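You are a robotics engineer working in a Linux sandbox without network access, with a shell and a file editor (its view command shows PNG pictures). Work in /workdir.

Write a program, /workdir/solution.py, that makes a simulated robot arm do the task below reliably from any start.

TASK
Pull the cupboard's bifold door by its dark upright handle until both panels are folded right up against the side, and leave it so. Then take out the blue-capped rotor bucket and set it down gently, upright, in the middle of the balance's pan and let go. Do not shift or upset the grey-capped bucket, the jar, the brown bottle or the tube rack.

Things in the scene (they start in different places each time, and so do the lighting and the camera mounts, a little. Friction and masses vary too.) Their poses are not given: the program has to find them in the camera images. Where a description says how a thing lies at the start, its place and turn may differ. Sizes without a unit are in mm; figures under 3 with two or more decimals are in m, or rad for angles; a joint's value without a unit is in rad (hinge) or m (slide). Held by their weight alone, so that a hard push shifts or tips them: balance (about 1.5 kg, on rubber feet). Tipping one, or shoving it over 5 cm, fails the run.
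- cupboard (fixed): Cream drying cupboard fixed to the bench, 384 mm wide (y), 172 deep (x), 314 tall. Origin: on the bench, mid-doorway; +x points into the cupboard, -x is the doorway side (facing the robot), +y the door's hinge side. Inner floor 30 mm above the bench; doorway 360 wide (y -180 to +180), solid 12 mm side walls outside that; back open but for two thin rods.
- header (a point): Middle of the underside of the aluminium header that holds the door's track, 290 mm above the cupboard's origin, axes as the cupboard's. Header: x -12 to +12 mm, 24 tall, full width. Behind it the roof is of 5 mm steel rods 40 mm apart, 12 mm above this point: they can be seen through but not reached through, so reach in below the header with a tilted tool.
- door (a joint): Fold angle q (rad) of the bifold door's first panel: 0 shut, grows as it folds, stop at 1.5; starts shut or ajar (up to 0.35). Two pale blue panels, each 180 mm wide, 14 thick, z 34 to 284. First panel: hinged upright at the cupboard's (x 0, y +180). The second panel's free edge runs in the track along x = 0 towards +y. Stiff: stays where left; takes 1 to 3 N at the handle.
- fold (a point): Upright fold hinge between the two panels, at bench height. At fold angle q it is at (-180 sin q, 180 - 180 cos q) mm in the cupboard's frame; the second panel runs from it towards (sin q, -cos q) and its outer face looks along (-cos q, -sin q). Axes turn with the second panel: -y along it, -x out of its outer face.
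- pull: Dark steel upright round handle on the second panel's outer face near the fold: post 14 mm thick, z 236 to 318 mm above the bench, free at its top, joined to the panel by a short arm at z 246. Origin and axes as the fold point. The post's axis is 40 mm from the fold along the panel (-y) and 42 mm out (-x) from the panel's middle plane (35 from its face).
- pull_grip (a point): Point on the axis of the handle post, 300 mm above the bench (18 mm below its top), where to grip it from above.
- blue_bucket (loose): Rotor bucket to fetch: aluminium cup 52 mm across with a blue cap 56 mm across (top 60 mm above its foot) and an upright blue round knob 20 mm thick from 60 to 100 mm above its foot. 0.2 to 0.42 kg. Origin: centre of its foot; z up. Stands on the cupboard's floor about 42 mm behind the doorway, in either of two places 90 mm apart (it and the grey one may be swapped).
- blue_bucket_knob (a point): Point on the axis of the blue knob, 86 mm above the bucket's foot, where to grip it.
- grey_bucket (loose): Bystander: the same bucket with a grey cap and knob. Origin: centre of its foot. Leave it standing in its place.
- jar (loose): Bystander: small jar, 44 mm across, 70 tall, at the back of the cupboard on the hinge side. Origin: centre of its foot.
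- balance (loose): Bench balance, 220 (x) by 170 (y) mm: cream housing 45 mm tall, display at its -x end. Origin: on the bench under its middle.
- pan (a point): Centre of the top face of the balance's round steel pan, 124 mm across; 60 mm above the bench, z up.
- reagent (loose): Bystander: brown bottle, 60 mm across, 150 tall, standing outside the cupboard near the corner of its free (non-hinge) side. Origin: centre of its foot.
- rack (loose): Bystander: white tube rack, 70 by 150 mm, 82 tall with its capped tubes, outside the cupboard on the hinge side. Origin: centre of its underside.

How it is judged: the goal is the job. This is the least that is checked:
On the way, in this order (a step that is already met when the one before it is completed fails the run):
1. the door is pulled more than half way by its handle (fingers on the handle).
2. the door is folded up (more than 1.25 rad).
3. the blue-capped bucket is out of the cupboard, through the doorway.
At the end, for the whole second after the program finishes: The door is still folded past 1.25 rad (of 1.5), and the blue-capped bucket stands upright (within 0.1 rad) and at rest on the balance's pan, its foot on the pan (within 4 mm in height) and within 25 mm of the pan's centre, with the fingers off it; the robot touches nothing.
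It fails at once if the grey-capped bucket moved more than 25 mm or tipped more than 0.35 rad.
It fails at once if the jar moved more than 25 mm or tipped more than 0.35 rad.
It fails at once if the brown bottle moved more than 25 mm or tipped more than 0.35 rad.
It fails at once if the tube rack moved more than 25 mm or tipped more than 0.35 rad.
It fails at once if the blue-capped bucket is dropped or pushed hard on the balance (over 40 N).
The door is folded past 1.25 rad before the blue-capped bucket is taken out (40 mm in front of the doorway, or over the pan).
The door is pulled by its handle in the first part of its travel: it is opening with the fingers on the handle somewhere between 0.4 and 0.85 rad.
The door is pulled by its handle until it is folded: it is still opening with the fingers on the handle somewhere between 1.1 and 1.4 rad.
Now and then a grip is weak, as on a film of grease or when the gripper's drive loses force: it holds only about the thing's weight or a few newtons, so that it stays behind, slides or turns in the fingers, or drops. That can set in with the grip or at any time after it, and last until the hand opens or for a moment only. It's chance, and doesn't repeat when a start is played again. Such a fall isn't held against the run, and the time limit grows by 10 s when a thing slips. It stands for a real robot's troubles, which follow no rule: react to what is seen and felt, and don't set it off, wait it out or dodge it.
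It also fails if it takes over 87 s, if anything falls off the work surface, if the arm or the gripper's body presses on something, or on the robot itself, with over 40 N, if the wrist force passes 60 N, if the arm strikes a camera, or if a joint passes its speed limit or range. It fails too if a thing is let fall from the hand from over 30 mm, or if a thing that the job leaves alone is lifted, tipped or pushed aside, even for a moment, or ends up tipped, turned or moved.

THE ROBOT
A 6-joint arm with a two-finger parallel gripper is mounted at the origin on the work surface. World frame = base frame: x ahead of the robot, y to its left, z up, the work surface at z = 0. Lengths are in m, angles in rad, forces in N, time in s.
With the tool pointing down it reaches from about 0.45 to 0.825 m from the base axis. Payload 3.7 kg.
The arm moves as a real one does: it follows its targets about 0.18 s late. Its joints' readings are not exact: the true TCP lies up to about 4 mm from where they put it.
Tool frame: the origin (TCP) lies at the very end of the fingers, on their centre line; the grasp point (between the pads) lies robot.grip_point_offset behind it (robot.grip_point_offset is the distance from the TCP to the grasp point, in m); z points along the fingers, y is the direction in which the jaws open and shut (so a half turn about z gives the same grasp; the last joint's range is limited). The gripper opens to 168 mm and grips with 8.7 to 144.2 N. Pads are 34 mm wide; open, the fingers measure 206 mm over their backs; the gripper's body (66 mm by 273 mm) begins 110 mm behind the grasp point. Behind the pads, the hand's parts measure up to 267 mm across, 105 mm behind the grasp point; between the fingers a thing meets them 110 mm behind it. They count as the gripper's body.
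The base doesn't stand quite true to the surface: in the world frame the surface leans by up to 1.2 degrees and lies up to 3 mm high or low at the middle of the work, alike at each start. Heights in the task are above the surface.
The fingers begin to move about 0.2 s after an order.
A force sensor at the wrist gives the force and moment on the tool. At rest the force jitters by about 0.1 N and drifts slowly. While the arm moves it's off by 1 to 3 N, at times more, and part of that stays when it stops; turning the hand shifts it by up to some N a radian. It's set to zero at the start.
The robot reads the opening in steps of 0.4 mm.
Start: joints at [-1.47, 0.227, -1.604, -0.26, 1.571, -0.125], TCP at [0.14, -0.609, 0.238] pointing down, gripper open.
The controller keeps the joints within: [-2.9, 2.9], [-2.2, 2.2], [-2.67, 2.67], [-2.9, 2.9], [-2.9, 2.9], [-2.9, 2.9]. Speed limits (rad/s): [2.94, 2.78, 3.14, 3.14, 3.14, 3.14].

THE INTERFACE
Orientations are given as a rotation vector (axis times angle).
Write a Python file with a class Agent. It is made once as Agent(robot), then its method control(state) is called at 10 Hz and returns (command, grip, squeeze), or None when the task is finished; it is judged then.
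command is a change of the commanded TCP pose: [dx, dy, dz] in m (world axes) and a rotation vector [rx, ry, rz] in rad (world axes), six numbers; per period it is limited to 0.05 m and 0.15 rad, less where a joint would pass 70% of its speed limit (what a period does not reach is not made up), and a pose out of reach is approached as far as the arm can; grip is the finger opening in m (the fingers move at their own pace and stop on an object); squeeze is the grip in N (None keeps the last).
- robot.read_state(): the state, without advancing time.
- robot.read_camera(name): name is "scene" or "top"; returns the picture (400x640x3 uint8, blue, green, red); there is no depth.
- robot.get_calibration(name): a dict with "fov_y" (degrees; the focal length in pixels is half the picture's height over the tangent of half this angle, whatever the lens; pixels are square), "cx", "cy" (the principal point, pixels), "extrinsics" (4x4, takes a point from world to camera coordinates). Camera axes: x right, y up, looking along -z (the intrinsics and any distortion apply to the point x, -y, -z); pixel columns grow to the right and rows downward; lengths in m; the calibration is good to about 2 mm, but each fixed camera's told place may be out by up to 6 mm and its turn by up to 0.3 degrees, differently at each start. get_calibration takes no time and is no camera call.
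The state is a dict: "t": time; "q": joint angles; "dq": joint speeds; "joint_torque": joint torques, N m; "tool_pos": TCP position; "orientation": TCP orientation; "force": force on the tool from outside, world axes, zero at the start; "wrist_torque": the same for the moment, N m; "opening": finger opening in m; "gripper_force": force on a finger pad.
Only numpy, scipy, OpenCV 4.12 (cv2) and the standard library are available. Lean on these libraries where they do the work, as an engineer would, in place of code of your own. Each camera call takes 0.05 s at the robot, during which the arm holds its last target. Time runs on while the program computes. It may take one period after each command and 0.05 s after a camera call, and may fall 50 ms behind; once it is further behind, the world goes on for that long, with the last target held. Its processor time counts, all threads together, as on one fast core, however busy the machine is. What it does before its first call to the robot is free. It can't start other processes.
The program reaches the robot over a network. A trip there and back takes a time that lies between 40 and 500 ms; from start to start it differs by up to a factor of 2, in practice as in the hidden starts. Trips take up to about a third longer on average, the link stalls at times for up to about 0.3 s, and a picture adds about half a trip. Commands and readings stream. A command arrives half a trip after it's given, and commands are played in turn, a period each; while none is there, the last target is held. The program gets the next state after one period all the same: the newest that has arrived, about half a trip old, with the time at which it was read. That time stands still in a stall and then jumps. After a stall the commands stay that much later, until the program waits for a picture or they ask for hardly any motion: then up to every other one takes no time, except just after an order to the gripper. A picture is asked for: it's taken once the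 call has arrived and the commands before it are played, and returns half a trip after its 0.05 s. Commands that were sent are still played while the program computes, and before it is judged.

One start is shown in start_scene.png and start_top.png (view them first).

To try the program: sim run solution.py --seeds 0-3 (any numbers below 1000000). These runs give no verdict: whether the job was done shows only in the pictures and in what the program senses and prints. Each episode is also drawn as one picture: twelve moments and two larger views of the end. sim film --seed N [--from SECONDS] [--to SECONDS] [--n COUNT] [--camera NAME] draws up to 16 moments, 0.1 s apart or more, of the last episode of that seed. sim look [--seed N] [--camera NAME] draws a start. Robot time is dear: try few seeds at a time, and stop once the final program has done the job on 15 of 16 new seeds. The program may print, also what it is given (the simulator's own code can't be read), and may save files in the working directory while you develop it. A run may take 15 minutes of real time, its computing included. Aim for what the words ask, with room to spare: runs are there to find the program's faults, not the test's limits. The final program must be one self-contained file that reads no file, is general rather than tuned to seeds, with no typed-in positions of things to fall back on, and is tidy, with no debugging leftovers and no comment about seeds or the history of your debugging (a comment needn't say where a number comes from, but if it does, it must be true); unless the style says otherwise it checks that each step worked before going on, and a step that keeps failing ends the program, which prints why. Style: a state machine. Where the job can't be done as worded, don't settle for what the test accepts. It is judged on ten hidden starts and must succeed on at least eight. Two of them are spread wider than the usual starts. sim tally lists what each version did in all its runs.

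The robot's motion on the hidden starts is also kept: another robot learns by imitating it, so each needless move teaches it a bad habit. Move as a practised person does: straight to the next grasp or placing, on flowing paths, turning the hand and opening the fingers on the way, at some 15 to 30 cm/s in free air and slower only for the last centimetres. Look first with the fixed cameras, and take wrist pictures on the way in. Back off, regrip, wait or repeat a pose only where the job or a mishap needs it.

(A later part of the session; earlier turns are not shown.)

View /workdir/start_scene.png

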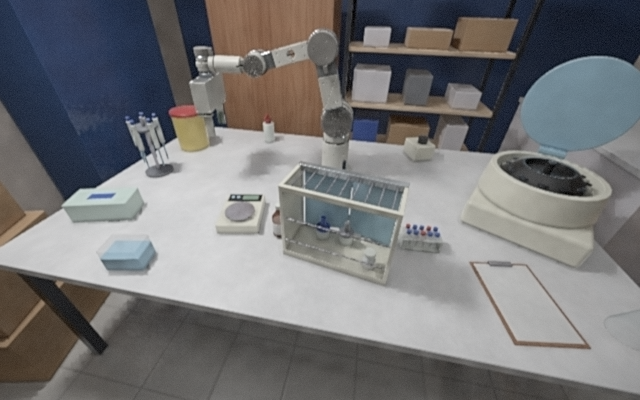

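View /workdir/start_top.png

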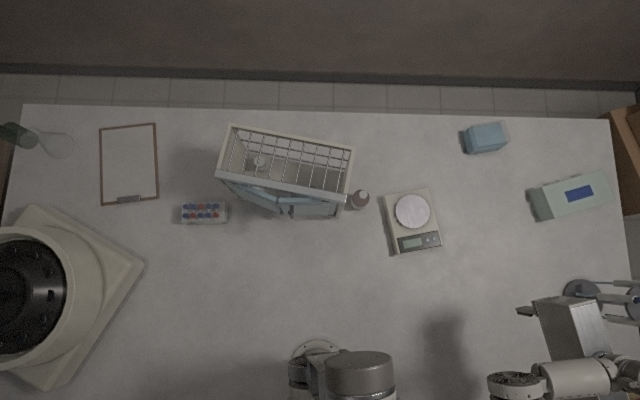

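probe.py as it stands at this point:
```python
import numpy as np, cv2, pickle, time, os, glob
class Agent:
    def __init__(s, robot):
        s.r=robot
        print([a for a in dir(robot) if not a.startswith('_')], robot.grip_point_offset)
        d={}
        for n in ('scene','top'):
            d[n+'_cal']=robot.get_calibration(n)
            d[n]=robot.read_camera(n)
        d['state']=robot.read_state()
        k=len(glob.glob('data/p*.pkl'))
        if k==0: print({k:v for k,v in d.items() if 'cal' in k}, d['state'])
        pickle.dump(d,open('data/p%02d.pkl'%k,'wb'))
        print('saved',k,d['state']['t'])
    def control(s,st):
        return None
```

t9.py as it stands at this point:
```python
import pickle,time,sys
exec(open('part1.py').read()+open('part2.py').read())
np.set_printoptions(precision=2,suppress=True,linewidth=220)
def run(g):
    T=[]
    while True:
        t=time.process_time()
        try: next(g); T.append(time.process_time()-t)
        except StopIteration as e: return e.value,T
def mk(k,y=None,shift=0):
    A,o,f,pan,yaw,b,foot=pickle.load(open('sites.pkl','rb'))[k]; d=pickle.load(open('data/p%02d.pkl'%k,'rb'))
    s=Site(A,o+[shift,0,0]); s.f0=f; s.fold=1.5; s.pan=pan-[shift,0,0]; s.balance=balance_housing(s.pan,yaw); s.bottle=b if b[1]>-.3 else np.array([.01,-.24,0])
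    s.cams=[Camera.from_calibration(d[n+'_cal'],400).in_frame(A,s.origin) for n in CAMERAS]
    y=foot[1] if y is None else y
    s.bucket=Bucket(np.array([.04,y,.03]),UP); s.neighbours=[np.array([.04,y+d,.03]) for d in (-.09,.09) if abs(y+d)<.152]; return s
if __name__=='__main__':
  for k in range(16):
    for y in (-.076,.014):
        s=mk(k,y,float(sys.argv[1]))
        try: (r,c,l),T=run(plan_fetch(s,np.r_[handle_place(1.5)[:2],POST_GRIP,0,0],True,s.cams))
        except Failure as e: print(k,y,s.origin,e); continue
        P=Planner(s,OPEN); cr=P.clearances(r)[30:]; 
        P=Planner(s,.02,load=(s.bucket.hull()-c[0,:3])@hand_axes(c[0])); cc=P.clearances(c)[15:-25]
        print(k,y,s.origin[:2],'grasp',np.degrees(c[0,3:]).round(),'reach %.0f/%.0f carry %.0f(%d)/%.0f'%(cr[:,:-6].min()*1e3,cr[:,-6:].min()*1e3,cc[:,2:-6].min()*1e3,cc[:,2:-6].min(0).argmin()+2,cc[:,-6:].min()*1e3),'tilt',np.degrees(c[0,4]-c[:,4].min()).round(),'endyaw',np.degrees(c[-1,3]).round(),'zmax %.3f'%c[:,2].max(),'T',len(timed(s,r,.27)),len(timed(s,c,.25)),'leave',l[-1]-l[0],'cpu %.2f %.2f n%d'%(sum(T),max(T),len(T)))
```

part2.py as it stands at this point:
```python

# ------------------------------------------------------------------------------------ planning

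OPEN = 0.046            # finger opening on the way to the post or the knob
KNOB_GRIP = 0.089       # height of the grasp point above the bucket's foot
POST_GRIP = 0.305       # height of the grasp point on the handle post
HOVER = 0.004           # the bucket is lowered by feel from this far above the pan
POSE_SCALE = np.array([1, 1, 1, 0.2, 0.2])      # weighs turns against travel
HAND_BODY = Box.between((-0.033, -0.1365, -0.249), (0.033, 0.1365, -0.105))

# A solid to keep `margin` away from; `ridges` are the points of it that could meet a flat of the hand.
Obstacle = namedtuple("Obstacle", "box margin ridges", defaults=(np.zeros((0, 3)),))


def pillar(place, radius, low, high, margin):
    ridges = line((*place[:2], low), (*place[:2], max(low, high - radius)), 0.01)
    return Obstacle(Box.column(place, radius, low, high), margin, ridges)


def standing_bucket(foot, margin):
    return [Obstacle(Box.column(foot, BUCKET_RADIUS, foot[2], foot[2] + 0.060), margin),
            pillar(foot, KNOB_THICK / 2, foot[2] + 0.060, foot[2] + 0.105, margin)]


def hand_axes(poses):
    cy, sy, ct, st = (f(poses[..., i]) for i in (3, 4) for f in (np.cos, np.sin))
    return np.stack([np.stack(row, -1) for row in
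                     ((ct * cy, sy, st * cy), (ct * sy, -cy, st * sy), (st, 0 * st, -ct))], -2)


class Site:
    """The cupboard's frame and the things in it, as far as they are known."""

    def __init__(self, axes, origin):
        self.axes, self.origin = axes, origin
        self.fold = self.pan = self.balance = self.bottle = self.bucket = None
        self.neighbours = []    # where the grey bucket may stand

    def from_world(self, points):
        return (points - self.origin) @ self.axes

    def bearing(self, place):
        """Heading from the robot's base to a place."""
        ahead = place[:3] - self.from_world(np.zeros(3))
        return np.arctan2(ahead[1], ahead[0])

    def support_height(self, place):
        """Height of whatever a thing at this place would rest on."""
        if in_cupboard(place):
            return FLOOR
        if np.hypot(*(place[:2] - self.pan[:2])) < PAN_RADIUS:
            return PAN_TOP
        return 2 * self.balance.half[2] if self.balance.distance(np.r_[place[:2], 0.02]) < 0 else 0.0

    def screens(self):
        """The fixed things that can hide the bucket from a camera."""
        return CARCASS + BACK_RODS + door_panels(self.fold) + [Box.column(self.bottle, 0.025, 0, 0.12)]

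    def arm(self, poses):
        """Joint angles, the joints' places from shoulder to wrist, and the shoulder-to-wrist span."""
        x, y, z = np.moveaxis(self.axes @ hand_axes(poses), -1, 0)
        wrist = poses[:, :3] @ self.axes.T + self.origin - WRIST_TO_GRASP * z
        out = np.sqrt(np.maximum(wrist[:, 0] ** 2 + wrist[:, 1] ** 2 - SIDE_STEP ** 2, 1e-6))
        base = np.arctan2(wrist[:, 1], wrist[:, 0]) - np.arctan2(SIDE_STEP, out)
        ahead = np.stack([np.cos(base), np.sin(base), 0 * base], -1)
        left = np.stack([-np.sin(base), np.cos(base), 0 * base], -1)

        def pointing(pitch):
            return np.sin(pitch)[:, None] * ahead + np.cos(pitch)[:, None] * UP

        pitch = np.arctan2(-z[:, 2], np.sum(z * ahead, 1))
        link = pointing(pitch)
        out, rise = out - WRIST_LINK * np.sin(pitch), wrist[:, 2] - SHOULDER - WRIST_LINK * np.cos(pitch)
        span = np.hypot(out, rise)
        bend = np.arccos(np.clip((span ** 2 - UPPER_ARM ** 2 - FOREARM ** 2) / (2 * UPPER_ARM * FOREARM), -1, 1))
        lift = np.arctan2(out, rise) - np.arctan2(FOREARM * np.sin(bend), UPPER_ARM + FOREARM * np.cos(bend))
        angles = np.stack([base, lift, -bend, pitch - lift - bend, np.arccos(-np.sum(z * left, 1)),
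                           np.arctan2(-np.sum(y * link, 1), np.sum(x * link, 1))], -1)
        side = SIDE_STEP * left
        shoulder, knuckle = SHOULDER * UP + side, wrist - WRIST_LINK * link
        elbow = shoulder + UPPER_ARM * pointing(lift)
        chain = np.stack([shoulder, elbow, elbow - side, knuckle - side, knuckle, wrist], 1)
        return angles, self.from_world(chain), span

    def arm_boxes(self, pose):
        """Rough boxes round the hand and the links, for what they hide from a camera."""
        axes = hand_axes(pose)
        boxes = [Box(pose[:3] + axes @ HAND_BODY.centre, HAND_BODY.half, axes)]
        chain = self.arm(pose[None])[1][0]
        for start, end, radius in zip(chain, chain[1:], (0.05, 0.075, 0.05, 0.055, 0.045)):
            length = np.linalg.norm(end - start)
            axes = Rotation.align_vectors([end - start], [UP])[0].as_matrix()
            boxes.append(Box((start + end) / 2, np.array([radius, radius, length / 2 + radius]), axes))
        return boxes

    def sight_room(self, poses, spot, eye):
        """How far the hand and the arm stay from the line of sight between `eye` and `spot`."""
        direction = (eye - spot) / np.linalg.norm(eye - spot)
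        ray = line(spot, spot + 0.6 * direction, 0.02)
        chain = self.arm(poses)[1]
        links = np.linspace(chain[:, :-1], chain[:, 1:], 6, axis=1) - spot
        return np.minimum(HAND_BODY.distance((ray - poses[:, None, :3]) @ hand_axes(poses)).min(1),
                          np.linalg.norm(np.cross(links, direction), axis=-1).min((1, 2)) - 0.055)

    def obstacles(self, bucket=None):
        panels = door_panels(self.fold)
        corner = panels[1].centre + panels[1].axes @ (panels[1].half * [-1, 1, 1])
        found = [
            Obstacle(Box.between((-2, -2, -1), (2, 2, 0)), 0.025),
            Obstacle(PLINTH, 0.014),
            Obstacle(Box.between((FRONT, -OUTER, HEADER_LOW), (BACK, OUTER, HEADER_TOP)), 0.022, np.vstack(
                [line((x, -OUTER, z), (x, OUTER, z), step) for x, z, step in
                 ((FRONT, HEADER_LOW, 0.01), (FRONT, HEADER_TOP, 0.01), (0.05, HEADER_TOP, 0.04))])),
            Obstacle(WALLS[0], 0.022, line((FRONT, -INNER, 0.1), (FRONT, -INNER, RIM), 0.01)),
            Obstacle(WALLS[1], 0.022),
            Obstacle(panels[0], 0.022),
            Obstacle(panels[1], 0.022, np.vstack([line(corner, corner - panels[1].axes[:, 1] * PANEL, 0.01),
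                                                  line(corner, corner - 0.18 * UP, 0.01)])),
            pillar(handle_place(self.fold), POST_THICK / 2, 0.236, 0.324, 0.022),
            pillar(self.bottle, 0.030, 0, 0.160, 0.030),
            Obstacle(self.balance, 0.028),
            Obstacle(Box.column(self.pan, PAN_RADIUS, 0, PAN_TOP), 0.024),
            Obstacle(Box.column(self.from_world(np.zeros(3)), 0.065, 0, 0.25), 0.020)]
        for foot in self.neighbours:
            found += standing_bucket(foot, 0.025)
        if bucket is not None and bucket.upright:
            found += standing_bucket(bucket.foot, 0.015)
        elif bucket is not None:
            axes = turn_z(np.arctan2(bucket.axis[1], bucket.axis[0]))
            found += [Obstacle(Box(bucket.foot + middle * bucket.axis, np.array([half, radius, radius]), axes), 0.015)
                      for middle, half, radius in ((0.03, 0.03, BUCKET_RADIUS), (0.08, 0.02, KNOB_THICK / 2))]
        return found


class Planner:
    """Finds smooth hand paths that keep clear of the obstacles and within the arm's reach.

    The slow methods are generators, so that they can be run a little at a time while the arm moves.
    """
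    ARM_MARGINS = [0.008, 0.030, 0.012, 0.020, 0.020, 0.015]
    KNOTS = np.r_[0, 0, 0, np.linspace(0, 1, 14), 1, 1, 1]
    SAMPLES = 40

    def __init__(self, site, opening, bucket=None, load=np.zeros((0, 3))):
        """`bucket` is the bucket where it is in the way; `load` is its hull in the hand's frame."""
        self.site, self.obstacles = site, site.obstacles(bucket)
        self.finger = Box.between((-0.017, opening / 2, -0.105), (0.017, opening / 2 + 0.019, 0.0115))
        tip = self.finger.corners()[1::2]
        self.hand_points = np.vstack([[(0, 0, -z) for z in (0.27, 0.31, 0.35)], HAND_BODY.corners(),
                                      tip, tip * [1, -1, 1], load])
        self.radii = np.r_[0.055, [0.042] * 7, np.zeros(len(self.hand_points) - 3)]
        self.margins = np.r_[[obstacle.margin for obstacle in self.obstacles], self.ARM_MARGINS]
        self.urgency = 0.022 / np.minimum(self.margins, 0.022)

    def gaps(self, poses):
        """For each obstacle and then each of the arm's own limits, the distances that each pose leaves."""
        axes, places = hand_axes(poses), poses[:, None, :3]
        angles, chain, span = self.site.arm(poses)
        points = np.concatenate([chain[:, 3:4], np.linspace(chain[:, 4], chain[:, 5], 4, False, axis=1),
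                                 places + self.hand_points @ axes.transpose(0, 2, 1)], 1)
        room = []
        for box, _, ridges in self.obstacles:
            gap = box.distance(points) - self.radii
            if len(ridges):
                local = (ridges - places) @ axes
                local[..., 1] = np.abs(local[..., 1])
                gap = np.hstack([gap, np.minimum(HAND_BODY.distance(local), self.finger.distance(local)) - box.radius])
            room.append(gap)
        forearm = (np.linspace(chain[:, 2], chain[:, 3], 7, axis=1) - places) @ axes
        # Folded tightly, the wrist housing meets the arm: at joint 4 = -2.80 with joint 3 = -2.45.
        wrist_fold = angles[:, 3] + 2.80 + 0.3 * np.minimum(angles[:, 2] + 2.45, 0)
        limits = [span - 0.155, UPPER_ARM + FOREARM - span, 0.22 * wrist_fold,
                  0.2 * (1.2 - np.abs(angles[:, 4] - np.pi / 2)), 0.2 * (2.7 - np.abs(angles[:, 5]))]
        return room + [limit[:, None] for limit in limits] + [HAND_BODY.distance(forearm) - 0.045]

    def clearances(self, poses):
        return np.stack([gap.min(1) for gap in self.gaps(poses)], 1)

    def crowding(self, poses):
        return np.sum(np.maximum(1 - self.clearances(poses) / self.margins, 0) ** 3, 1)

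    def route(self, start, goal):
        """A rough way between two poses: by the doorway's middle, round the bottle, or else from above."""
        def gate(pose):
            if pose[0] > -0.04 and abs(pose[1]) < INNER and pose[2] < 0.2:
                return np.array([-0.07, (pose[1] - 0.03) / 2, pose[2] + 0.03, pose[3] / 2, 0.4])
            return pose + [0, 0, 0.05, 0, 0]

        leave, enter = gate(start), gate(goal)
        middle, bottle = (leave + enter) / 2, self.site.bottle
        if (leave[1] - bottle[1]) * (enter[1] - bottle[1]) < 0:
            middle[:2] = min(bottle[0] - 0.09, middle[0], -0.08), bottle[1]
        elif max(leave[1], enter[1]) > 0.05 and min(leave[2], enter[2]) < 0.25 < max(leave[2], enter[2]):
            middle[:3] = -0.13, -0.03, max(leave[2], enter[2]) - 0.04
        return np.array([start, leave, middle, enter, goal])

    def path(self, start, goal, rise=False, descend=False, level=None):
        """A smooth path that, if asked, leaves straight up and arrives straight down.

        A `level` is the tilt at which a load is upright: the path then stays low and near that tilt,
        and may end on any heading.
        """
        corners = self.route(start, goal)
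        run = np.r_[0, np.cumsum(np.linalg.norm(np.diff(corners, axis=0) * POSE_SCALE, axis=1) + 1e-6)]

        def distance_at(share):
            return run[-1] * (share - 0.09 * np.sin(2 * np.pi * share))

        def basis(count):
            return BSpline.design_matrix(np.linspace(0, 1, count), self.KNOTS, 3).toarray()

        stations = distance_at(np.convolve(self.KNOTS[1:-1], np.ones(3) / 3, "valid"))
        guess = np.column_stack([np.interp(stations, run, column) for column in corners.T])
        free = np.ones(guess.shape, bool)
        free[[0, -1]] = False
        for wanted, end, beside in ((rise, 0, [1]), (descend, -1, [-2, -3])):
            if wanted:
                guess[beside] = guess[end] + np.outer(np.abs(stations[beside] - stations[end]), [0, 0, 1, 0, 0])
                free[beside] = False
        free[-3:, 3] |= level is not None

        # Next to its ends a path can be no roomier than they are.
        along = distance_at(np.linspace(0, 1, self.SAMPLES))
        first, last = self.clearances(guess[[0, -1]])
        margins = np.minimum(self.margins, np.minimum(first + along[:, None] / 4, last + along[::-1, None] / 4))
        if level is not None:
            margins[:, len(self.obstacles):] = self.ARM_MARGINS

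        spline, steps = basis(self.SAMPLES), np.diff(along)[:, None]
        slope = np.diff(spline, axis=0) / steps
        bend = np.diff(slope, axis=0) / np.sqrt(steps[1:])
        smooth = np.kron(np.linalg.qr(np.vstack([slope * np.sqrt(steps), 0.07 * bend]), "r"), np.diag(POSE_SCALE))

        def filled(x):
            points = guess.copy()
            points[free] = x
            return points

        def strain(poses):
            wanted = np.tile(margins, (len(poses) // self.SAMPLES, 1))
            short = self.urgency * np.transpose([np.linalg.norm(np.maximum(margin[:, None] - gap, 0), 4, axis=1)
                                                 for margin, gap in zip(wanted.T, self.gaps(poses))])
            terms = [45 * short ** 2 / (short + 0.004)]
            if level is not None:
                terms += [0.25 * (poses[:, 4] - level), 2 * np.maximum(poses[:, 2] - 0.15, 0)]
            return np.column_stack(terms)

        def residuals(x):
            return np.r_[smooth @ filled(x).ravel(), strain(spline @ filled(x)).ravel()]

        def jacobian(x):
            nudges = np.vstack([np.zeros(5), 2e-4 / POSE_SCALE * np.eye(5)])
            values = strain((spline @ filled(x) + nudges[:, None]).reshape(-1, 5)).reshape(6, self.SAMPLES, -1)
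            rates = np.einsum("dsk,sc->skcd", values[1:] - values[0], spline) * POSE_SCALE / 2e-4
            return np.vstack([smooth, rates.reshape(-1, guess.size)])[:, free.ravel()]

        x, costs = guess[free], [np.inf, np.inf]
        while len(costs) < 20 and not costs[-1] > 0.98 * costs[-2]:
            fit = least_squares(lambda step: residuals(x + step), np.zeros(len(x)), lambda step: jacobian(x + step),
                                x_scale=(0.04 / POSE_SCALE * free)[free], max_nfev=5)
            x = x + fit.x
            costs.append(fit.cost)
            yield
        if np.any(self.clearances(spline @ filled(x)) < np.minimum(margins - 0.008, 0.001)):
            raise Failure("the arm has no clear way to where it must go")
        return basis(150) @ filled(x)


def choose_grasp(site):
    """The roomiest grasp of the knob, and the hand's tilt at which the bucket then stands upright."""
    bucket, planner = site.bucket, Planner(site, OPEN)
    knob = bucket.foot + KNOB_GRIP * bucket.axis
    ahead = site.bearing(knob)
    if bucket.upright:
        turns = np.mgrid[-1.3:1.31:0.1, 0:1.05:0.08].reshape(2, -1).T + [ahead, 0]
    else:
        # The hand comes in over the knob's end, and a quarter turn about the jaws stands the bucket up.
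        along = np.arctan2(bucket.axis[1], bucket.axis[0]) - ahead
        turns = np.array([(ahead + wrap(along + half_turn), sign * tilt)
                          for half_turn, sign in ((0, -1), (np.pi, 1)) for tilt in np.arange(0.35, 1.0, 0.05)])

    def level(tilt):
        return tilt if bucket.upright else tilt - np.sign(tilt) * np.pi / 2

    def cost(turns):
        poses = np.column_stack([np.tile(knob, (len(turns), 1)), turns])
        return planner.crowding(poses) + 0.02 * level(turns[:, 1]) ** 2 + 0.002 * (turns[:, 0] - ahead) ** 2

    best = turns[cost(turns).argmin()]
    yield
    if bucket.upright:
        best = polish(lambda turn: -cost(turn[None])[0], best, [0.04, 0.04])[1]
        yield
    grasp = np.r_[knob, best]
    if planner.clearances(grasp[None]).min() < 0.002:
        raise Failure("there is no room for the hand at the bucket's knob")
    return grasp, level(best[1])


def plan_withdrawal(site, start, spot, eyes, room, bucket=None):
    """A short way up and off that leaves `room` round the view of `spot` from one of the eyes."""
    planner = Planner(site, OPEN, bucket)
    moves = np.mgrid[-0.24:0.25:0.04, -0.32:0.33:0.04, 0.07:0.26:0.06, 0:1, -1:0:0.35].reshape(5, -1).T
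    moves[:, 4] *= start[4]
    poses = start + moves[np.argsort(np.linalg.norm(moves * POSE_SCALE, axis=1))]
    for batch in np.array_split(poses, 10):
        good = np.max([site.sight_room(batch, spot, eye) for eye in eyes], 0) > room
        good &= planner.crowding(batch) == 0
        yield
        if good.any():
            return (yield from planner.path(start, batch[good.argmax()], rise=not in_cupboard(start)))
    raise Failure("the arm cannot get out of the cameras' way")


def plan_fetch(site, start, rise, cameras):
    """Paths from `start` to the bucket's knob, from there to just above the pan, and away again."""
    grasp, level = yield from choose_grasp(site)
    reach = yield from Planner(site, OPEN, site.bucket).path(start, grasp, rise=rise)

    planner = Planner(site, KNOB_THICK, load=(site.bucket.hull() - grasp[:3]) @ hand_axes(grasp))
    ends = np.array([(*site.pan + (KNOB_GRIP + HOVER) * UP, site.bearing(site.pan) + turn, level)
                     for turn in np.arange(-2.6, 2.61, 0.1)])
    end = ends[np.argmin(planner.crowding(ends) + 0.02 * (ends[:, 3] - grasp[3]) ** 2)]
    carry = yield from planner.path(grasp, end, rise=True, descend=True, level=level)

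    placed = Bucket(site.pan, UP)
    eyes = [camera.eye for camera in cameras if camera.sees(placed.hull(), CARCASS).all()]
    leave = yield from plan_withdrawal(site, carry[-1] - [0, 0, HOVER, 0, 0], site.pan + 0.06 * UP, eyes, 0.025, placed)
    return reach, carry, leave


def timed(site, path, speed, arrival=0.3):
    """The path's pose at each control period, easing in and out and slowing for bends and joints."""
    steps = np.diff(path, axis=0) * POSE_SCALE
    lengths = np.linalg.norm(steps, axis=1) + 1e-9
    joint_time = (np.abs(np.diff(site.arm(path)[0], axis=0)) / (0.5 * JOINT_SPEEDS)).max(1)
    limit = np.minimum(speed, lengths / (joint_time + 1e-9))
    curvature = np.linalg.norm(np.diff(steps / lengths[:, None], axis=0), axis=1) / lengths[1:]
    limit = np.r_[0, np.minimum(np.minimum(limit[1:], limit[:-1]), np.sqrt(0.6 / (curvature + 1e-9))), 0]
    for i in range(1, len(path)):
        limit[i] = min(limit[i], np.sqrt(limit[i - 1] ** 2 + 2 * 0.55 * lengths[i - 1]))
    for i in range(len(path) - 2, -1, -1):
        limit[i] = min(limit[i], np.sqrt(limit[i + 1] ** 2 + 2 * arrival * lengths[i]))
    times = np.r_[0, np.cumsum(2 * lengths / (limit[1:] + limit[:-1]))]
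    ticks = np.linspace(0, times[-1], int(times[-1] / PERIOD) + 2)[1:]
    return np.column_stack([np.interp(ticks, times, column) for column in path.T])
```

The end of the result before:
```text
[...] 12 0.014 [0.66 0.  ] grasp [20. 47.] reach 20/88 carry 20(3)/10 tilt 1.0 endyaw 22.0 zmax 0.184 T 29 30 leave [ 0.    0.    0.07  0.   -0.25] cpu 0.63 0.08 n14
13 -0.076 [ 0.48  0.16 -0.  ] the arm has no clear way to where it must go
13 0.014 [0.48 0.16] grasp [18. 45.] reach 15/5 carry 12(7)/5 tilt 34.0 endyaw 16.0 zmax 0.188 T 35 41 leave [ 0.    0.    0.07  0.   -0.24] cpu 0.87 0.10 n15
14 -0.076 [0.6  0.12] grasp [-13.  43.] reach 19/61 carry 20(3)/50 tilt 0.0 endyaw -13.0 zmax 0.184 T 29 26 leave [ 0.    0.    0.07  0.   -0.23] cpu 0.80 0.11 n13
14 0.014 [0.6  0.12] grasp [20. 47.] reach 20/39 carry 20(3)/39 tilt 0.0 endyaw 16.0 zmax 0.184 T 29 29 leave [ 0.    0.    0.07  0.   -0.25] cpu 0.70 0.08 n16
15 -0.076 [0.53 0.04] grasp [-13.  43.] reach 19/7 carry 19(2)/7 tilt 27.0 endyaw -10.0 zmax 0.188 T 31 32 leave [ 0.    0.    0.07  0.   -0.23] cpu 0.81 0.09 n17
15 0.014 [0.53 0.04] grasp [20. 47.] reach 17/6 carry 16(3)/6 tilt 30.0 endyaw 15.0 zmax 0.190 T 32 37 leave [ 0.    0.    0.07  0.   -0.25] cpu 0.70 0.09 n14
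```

```bash
cd /workdir; cat > t11.py <<'EOF'
import sys
src=open('t9.py').read().split("if __name__")[0].replace("open('part2.py').read()","""open('part2.py').read().replace('raise Failure("the arm has no clear way to where it must go")','raise Failure("noway lvl=%s "%level+diag(self,poses if "poses" in dir() else spline@filled(x),margins))')""")
exec(src)
def diag(P,poses,margins):
    cl=P.clearances(poses); v=cl-np.minimum(margins-.008,.001); i,j=np.unravel_index(v.argmin(),v.shape)
    return 'i=%d obst=%d/%d cl=%.1f pose=%s'%(i,j,len(P.obstacles),cl[i,j]*1e3,poses[i])
def rand(seed):
    g=np.random.default_rng(seed); d=pickle.load(open('data/p00.pkl','rb'))
    while True:
        r,b,yaw=g.uniform(.48,.72) if seed%2 else g.uniform(.48,.55),g.uniform(-.15,.42),g.uniform(-.3,.3)
        s=Site(turn_z(yaw),r*heading(b)); s.fold=1.5
        pw=np.array([g.uniform(.33,.62),g.uniform(-.53,-.22),.06]); s.pan=s.from_world(pw); s.balance=balance_housing(s.pan,g.uniform(-.4,.4)-yaw)
        s.bottle=np.array([g.uniform(-.03,.08),g.uniform(-.27,-.235),0])
        if np.hypot(*pw[:2])>.46 and s.balance.distance(s.bottle)>.045 and s.balance.distance(line((0,-.19,0),(.16,-.19,0),.02)).min()>.03 and s.pan[1]<-.3: break
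    s.cams=[Camera.from_calibration(d[n+'_cal'],400).in_frame(s.axes,s.origin) for n in CAMERAS]
    y=g.choice([-.076,.014])+g.uniform(-.004,.004)
    s.bucket=Bucket(np.array([.04,y,.03]),UP); s.neighbours=[np.array([.04,y+d,.03]) for d in (-.09,.09) if abs(y+d)<.152]; return s,(r,b,yaw,y,np.hypot(*(s.axes@s.bucket.foot+s.origin)[:2]),np.hypot(*pw[:2]))
def one(seed):
    s,info=rand(seed)
    try: (r,c,l),T=run(plan_fetch(s,np.r_[handle_place(1.5)[:2],POST_GRIP,0,0],True,s.cams))
    except Failure as e: return info[4],'FAIL %d %s %s'%(seed,np.round(info,3).tolist(),e)
    P=Planner(s,OPEN); cr=P.clearances(r)[30:]; P=Planner(s,.02,load=(s.bucket.hull()-c[0,:3])@hand_axes(c[0])); cc=P.clearances(c)[15:-25]
    m=min(cr[:,:-6].min(),cc[:,2:-6].min()); a=min(cr[:,-6:].min(),cc[:,-6:].min())
    return info[4],('tight %d %s %.0f %.0f cpu %.1f'%(seed,np.round(info,3).tolist(),m*1e3,a*1e3,sum(T)) if m<.012 or a<.002 or sum(T)>2 else '')
if __name__=='__main__':
    from multiprocessing import Pool
    s=mk(13,-.076)
    try: run(plan_fetch(s,np.r_[handle_place(1.5)[:2],POST_GRIP,0,0],True,s.cams))
    except Failure as e: print(e)
    for r,t in sorted(Pool(4).map(one,range(160))):
        if t: print(t)
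EOF
time OMP_NUM_THREADS=1 python3 t11.py
```

```text
noway lvl=0.7544117450341579 i=19 obst=3/14 cl=-11.3 pose=[ 0.05 -0.13  0.14  0.06  0.72]
FAIL 34 [0.48, 0.347, -0.154, -0.072, 0.488, 0.643] noway lvl=None i=29 obst=12/16 cl=-4.6 pose=[-0.   -0.03  0.09 -0.32  0.48]
FAIL 12 [0.498, 0.39, -0.186, -0.073, 0.498, 0.569] noway lvl=0.7529455067217352 i=21 obst=11/14 cl=-29.6 pose=[-0.05 -0.39  0.13 -0.03  1.13]
FAIL 150 [0.48, 0.381, 0.171, -0.077, 0.51, 0.532] noway lvl=None i=31 obst=14/16 cl=-4.7 pose=[ 0.02 -0.07  0.08 -0.24  0.51]
FAIL 136 [0.492, 0.311, 0.013, -0.078, 0.515, 0.615] noway lvl=None i=29 obst=16/16 cl=-2.3 pose=[ 0.   -0.05  0.1  -0.16  0.42]
FAIL 113 [0.491, 0.254, -0.007, -0.074, 0.517, 0.673] noway lvl=None i=29 obst=16/16 cl=-2.2 pose=[ 0.01 -0.05  0.1  -0.15  0.42]
tight 126 [0.48, 0.387, -0.26, 0.011, 0.519, 0.787] -2 2 cpu 1.1
FAIL 22 [0.484, 0.167, 0.064, -0.079, 0.522, 0.514] noway lvl=None i=29 obst=16/16 cl=-2.5 pose=[ 0.01 -0.07  0.1  -0.15  0.42]
FAIL 53 [0.483, 0.26, -0.101, 0.016, 0.526, 0.78] noway lvl=None i=30 obst=16/18 cl=-3.2 pose=[0.01 0.   0.09 0.19 0.46]
FAIL 88 [0.494, 0.251, 0.113, -0.08, 0.53, 0.621] noway lvl=0.7413632718333973 i=9 obst=14/14 cl=-2.5 pose=[ 0.01 -0.05  0.13 -0.11  0.49]
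FAIL 94 [0.497, 0.3, 0.133, -0.072, 0.53, 0.549] noway lvl=0.7477807397302243 i=9 obst=14/14 cl=-0.5 pose=[ 0.01 -0.04  0.13 -0.09  0.49]
FAIL 44 [0.489, -0.003, -0.057, -0.075, 0.53, 0.777] noway lvl=0.7303337961132639 i=8 obst=14/14 cl=-0.3 pose=[ 0.01 -0.13  0.13 -0.08  0.49]
FAIL 112 [0.488, 0.331, 0.179, 0.016, 0.53, 0.607] noway lvl=None i=31 obst=16/18 cl=-3.4 pose=[0.01 0.   0.07 0.32 0.53]
tight 156 [0.49, -0.147, -0.242, 0.011, 0.531, 0.571] 1 1 cpu 1.1
tight 102 [0.491, 0.184, 0.194, 0.012, 0.531, 0.524] 6 -0 cpu 0.9
tight 132 [0.49, 0.309, 0.147, 0.012, 0.531, 0.645] -0 2 cpu 0.8
tight 116 [0.492, 0.35, 0.274, 0.014, 0.533, 0.711] 1 -0 cpu 1.1
tight 29 [0.492, 0.139, 0.012, 0.012, 0.533, 0.637] -1 1 cpu 0.9
FAIL 32 [0.491, 0.176, -0.074, 0.014, 0.533, 0.529] noway lvl=None i=30 obst=16/18 cl=-1.5 pose=[0.01 0.   0.08 0.29 0.49]
tight 2 [0.498, 0.02, 0.189, 0.015, 0.536, 0.495] 10 3 cpu 0.8
FAIL 122 [0.543, 0.377, -0.281, -0.075, 0.536, 0.613] noway lvl=0.7541323316376657 i=21 obst=3/14 cl=-31.1 pose=[ 0.02 -0.33  0.11 -0.86  0.93]
tight 127 [0.495, -0.031, -0.12, 0.01, 0.536, 0.734] 5 1 cpu 0.9
tight 3 [0.501, -0.015, 0.181, 0.011, 0.538, 0.707] 12 4 cpu 1.0
tight 54 [0.496, 0.146, -0.252, 0.017, 0.539, 0.708] -1 1 cpu 0.9
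tight 149 [0.5, -0.001, -0.167, 0.014, 0.541, 0.668] 5 2 cpu 0.7
tight 20 [0.5, 0.113, -0.227, 0.014, 0.542, 0.628] 5 3 cpu 0.7
tight 72 [0.5, 0.394, 0.245, 0.014, 0.542, 0.536] 6 2 cpu 0.9
tight 152 [0.503, 0.224, 0.238, 0.017, 0.543, 0.593] 8 3 cpu 1.0
tight 24 [0.503, 0.081, 0.045, 0.017, 0.544, 0.595] 8 3 cpu 0.7
tight 58 [0.502, 0.352, -0.154, 0.017, 0.545, 0.473] 7 3 cpu 1.1
tight 142 [0.504, 0.11, 0.032, 0.011, 0.545, 0.728] 10 4 cpu 1.0
tight 56 [0.505, -0.037, -0.128, 0.016, 0.546, 0.687] 8 3 cpu 0.8
tight 90 [0.506, 0.239, 0.011, 0.01, 0.547, 0.55] 10 4 cpu 0.8
tight 48 [0.507, 0.19, 0.008, 0.012, 0.549, 0.624] 10 4 cpu 0.8
FAIL 118 [0.545, 0.384, -0.133, -0.073, 0.55, 0.536] noway lvl=0.8288881056127136 i=20 obst=3/14 cl=-6.3 pose=[-0.02 -0.29  0.12 -0.8   0.84]
tight 11 [0.511, 0.135, 0.061, 0.015, 0.552, 0.591] 11 4 cpu 0.6
tight 78 [0.509, 0.372, 0.011, 0.015, 0.552, 0.707] 10 4 cpu 0.9
tight 63 [0.614, 0.416, -0.182, -0.072, 0.612, 0.668] -3 7 cpu 0.9

real	0m32.979s
user	1m57.658s
sys	0m3.405s
```

```bash
cd /workdir; cat > probe.py <<'EOF'
import numpy as np, pickle
class Agent:
    def __init__(s, robot):
        d={}
        for n in ('scene','top'):
            d[n+'_cal']=robot.get_calibration(n); d[n]=robot.read_camera(n)
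        k=int(abs(d['top_cal']['extrinsics'][0][3])*1e7)%100000
        pickle.dump(d,open('data/s%05d.pkl'%k,'wb')); print('id',k)
    def control(s,st): return None
EOF
sim run probe.py --seeds 16-55 | grep -E "^seed .*ran|id " | awk '/^seed/{s=$2} /id /{print s,$2}' | tr -d : > ids.txt
cat > t12.py <<'EOF'
import pickle,time,glob
exec(open('solution.py').read())
np.set_printoptions(precision=3,suppress=True,linewidth=200)
def one(l):
    seed,k=l.split(); d=pickle.load(open('data/s%05d.pkl'%int(k),'rb'))
    f=find_cupboard([View(Camera.from_calibration(d[n+'_cal'],400),d[n]) for n in CAMERAS])
    if not f: return 0,seed+' no cupboard'
    a=object.__new__(Agent); m=a.survey_things([d[n] for n in CAMERAS],*f); s=a.site
    if m: return 0,seed+' missing '+m
    pw=s.axes@s.pan+s.origin
    return np.hypot(*s.origin[:2]),'%s r %.3f %s yaw %.2f lean %s fold %.2f pan %s r %.2f bottle %s bucket %s'%(seed,np.hypot(*s.origin[:2]),s.origin,np.arctan2(s.axes[1,0],s.axes[0,0]),s.axes[:2,2],s.fold,pw[:2],np.hypot(*pw[:2]),s.bottle[:2],s.bucket.foot[:2])
from multiprocessing import Pool
for r,t in sorted(Pool(4).map(one,open('ids.txt').readlines())): print(t)
EOF
OMP_NUM_THREADS=1 python3 t12.py
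```

```text
32 r 0.514 [0.48  0.182 0.002] yaw -0.07 lean [ 0.003 -0.01 ] fold 0.20 pan [ 0.449 -0.263] r 0.52 bottle [-0.025 -0.25 ] bucket [ 0.044 -0.073]
22 r 0.516 [0.508 0.09  0.   ] yaw 0.06 lean [ 0.003 -0.014] fold 0.05 pan [ 0.52  -0.367] r 0.64 bottle [-0.02 -0.25] bucket [0.039 0.014]
43 r 0.518 [0.518 0.015 0.   ] yaw 0.14 lean [-0.002 -0.015] fold 0.15 pan [ 0.415 -0.393] r 0.57 bottle [ 0.025 -0.24 ] bucket [0.04  0.018]
16 r 0.524 [ 0.512  0.111 -0.001] yaw -0.06 lean [ 0.007 -0.017] fold 0.11 pan [ 0.507 -0.51 ] r 0.72 bottle [ 0.025 -0.25 ] bucket [0.044 0.011]
51 r 0.544 [0.532 0.112 0.   ] yaw -0.11 lean [ 0.    -0.013] fold 0.23 pan [ 0.452 -0.453] r 0.64 bottle [-0.005 -0.26 ] bucket [ 0.038 -0.075]
28 r 0.546 [ 0.54   0.074 -0.003] yaw -0.18 lean [-0.007 -0.011] fold 0.03 pan [ 0.595 -0.358] r 0.69 bottle [-0.01  -0.245] bucket [ 0.037 -0.076]
36 r 0.548 [ 0.541  0.087 -0.002] yaw -0.04 lean [-0.004 -0.01 ] fold 0.21 pan [ 0.42  -0.373] r 0.56 bottle [-0.03 -0.25] bucket [0.038 0.013]
20 r 0.550 [0.542 0.09  0.   ] yaw 0.01 lean [-0.001 -0.011] fold 0.05 pan [ 0.517 -0.337] r 0.62 bottle [ 0.02  -0.255] bucket [0.039 0.016]
33 r 0.554 [ 0.553  0.028 -0.   ] yaw -0.10 lean [ 0.001 -0.014] fold 0.16 pan [ 0.544 -0.38 ] r 0.66 bottle [ 0.06 -0.25] bucket [ 0.039 -0.073]
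19 r 0.563 [ 0.529  0.193 -0.001] yaw -0.18 lean [ 0.    -0.014] fold 0.08 pan [ 0.534 -0.36 ] r 0.64 bottle [ 0.05 -0.25] bucket [0.042 0.016]
23 r 0.564 [ 0.564  0.001 -0.002] yaw -0.16 lean [-0.001 -0.012] fold 0.21 pan [ 0.459 -0.447] r 0.64 bottle [ 0.015 -0.24 ] bucket [0.039 0.013]
46 r 0.567 [ 0.565  0.038 -0.003] yaw 0.05 lean [ 0.002 -0.012] fold 0.30 pan [ 0.399 -0.381] r 0.55 bottle [-0.035 -0.25 ] bucket [ 0.038 -0.076]
27 r 0.569 [ 0.567 -0.047 -0.003] yaw -0.07 lean [ 0.002 -0.013] fold 0.33 pan [ 0.422 -0.475] r 0.64 bottle [-0.03 -0.25] bucket [0.042 0.013]
47 r 0.572 [ 0.572 -0.017 -0.001] yaw -0.16 lean [ 0.001 -0.015] fold 0.32 pan [ 0.455 -0.433] r 0.63 bottle [ 0.015 -0.25 ] bucket [0.039 0.015]
24 r 0.574 [ 0.552  0.155 -0.001] yaw 0.00 lean [ 0.008 -0.009] fold 0.10 pan [ 0.523 -0.463] r 0.70 bottle [ 0.045 -0.25 ] bucket [ 0.041 -0.071]
39 r 0.577 [ 0.557  0.15  -0.002] yaw -0.08 lean [-0.005 -0.011] fold 0.09 pan [ 0.52  -0.287] r 0.59 bottle [-0.005 -0.25 ] bucket [0.039 0.014]
52 r 0.582 [ 0.577  0.071 -0.002] yaw -0.20 lean [ 0.    -0.012] fold 0.14 pan [ 0.543 -0.375] r 0.66 bottle [ 0.01 -0.24] bucket [ 0.041 -0.078]
40 r 0.584 [ 0.582  0.05  -0.004] yaw -0.17 lean [-0.003 -0.015] fold 0.21 pan [ 0.444 -0.464] r 0.64 bottle [ 0.025 -0.245] bucket [0.042 0.011]
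30 r 0.589 [ 0.589  0.014 -0.004] yaw 0.04 lean [ 0.005 -0.014] fold 0.25 pan [ 0.424 -0.437] r 0.61 bottle [-0.025 -0.235] bucket [ 0.042 -0.078]
42 r 0.598 [0.597 0.03  0.001] yaw 0.08 lean [-0.    -0.011] fold 0.02 pan [ 0.436 -0.456] r 0.63 bottle [ 0.04 -0.26] bucket [0.038 0.014]
48 r 0.602 [ 0.602  0.023 -0.002] yaw 0.08 lean [ 0.006 -0.008] fold 0.13 pan [ 0.406 -0.358] r 0.54 bottle [ 0.03 -0.25] bucket [ 0.042 -0.073]
21 r 0.609 [0.609 0.011 0.001] yaw -0.16 lean [ 0.001 -0.016] fold 0.22 pan [ 0.553 -0.429] r 0.70 bottle [ 0.01  -0.255] bucket [ 0.042 -0.076]
31 r 0.610 [ 0.604 -0.084 -0.002] yaw -0.01 lean [ 0.    -0.015] fold 0.19 pan [ 0.42  -0.371] r 0.56 bottle [ 0.005 -0.25 ] bucket [0.04  0.014]
34 r 0.612 [0.604 0.097 0.001] yaw 0.06 lean [ 0.003 -0.014] fold 0.11 pan [ 0.447 -0.344] r 0.56 bottle [ 0.03  -0.245] bucket [0.04  0.016]
37 r 0.613 [ 0.613 -0.028  0.   ] yaw 0.08 lean [ 0.002 -0.006] fold 0.03 pan [ 0.418 -0.362] r 0.55 bottle [ 0.    -0.235] bucket [ 0.038 -0.067]
18 r 0.613 [ 0.585  0.184 -0.003] yaw -0.17 lean [-0.002 -0.013] fold 0.30 pan [ 0.522 -0.275] r 0.59 bottle [ 0.045 -0.26 ] bucket [0.039 0.013]
53 r 0.615 [0.578 0.209 0.001] yaw 0.18 lean [ 0.001 -0.019] fold 0.02 pan [ 0.441 -0.32 ] r 0.55 bottle [-0.025 -0.245] bucket [ 0.039 -0.073]
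45 r 0.620 [ 0.62  -0.001  0.   ] yaw 0.13 lean [ 0.001 -0.012] fold 0.13 pan [ 0.545 -0.362] r 0.65 bottle [ 0.035 -0.26 ] bucket [ 0.039 -0.075]
55 r 0.623 [ 0.594  0.188 -0.   ] yaw -0.11 lean [ 0.001 -0.015] fold 0.12 pan [ 0.538 -0.44 ] r 0.69 bottle [-0.03 -0.26] bucket [ 0.04  -0.076]
54 r 0.627 [ 0.627 -0.01  -0.001] yaw 0.03 lean [ 0.002 -0.009] fold 0.00 pan [ 0.576 -0.427] r 0.72 bottle [-0.025 -0.255] bucket [ 0.037 -0.077]
49 r 0.635 [0.611 0.172 0.001] yaw 0.05 lean [ 0.003 -0.015] fold 0.20 pan [ 0.532 -0.418] r 0.68 bottle [-0.025 -0.255] bucket [ 0.038 -0.075]
25 r 0.636 [ 0.631  0.082 -0.004] yaw -0.05 lean [ 0.001 -0.011] fold 0.00 pan [ 0.357 -0.286] r 0.46 bottle [ 0.03  -0.245] bucket [ 0.037 -0.073]
26 r 0.641 [ 0.64   0.039 -0.004] yaw 0.08 lean [ 0.003 -0.015] fold 0.22 pan [ 0.416 -0.389] r 0.57 bottle [ 0.035 -0.235] bucket [0.04  0.014]
38 r 0.642 [ 0.626  0.143 -0.   ] yaw 0.05 lean [ 0.001 -0.011] fold 0.32 pan [ 0.449 -0.238] r 0.51 bottle [ 0.03 -0.25] bucket [0.04  0.012]
29 r 0.643 [ 0.642 -0.04  -0.003] yaw -0.09 lean [ 0.005 -0.01 ] fold 0.03 pan [ 0.485 -0.41 ] r 0.63 bottle [ 0.015 -0.25 ] bucket [ 0.039 -0.075]
17 r 0.655 [ 0.655 -0.025 -0.003] yaw -0.05 lean [-0.001 -0.013] fold 0.06 pan [ 0.479 -0.388] r 0.62 bottle [ 0.015 -0.245] bucket [0.039 0.013]
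44 r 0.660 [ 0.659  0.034 -0.002] yaw 0.19 lean [ 0.001 -0.011] fold 0.03 pan [ 0.418 -0.265] r 0.50 bottle [-0.03 -0.24] bucket [ 0.042 -0.076]
35 r 0.664 [ 0.663  0.026 -0.   ] yaw 0.18 lean [ 0.004 -0.013] fold 0.00 pan [ 0.529 -0.325] r 0.62 bottle [ 0.005 -0.25 ] bucket [0.04  0.016]
41 r 0.665 [0.662 0.064 0.001] yaw 0.13 lean [ 0.    -0.016] fold 0.28 pan [ 0.441 -0.308] r 0.54 bottle [ 0.04 -0.25] bucket [0.039 0.016]
50 r 0.668 [ 0.651  0.151 -0.   ] yaw 0.19 lean [ 0.003 -0.012] fold 0.05 pan [ 0.383 -0.38 ] r 0.54 bottle [ 0.03  -0.255] bucket [0.039 0.018]
```

```bash
cd /workdir; python3 - <<'EOF'
s=open('part2.py').read()
s=s.replace("def route(self, start, goal):","def route(self, start, goal, tilt):").replace("pose[3] / 2, 0.4])","pose[3] / 2, tilt])")
s=s.replace('''-0.08), bottle[1]
''','''-0.08), bottle[1]
            middle[4] = np.clip(middle[4], -tilt, tilt)
''')
s=s.replace('''        corners = self.route(start, goal)
''','''        best = -np.inf, None
        for tilt in (0.15, 0.4, 0.0):
            attempt = yield from self.relax(self.route(start, goal, tilt), rise, descend, level)
            best = max(best, attempt, key=lambda entry: entry[0])
            if best[0] > 0.5:
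                break
        if best[0] < -0.1:
            raise Failure("the arm has no clear way to where it must go")
        return best[1]

    def relax(self, corners, rise, descend, level):
        """Smooth a route into a spline; returns the least share of its margins that it keeps, and the path."""
''')
s=s.replace('''        if np.any(self.clearances(spline @ filled(x)) < np.minimum(margins - 0.008, 0.001)):
            raise Failure("the arm has no clear way to where it must go")
        return basis(150) @ filled(x)''','''        return 1 - np.max((margins - self.clearances(spline @ filled(x))) / self.margins), basis(150) @ filled(x)''')
s=s.replace("[0.008, 0.030, 0.012, 0.020","[0.005, 0.030, 0.011, 0.020").replace("span - 0.155,","span - 0.1545,")
open('part2.py','w').write(s)
t=open('t11.py').read()
t=t.replace('''"noway lvl=%s "%level+diag(self,poses if "poses" in dir() else spline@filled(x),margins)''','''"noway lvl=%s %.2f "%(level,best[0])+diag(self,best[1],self.margins)''').replace("g.uniform(.48,.72) if seed%2 else g.uniform(.48,.55)","g.uniform(.495,.74) if seed%2 else g.uniform(.495,.56)").replace("g.uniform(-.15,.42)","g.uniform(-.2,.45)").replace("range(160)","range(240)").replace("m<.012","m<.009")
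open('t11.py','w').write(t)
EOF
time OMP_NUM_THREADS=1 python3 t11.py
```

```text
tight 34 [0.495, 0.367, -0.154, -0.072, 0.501, 0.643] 8 3 cpu 2.1
tight 150 [0.495, 0.405, 0.171, -0.077, 0.523, 0.532] 7 -0 cpu 1.5
tight 230 [0.496, 0.135, 0.248, 0.017, 0.534, 0.739] 8 2 cpu 2.3
tight 22 [0.498, 0.161, 0.064, -0.079, 0.537, 0.514] 9 1 cpu 1.0
tight 164 [0.5, 0.031, -0.08, 0.011, 0.541, 0.607] 9 3 cpu 2.2
tight 53 [0.498, 0.267, -0.101, 0.016, 0.541, 0.78] 4 2 cpu 2.0
tight 9 [0.502, 0.084, -0.009, 0.016, 0.543, 0.633] 7 2 cpu 2.7
tight 214 [0.501, 0.074, -0.271, 0.016, 0.544, 0.706] 7 3 cpu 1.2
tight 112 [0.503, 0.349, 0.179, 0.016, 0.545, 0.607] 7 2 cpu 1.5
tight 132 [0.504, 0.323, 0.147, 0.012, 0.546, 0.645] 9 3 cpu 1.8
tight 32 [0.505, 0.172, -0.074, 0.014, 0.548, 0.529] 8 3 cpu 1.6

real	0m49.788s
user	2m56.284s
sys	0m5.403s
```

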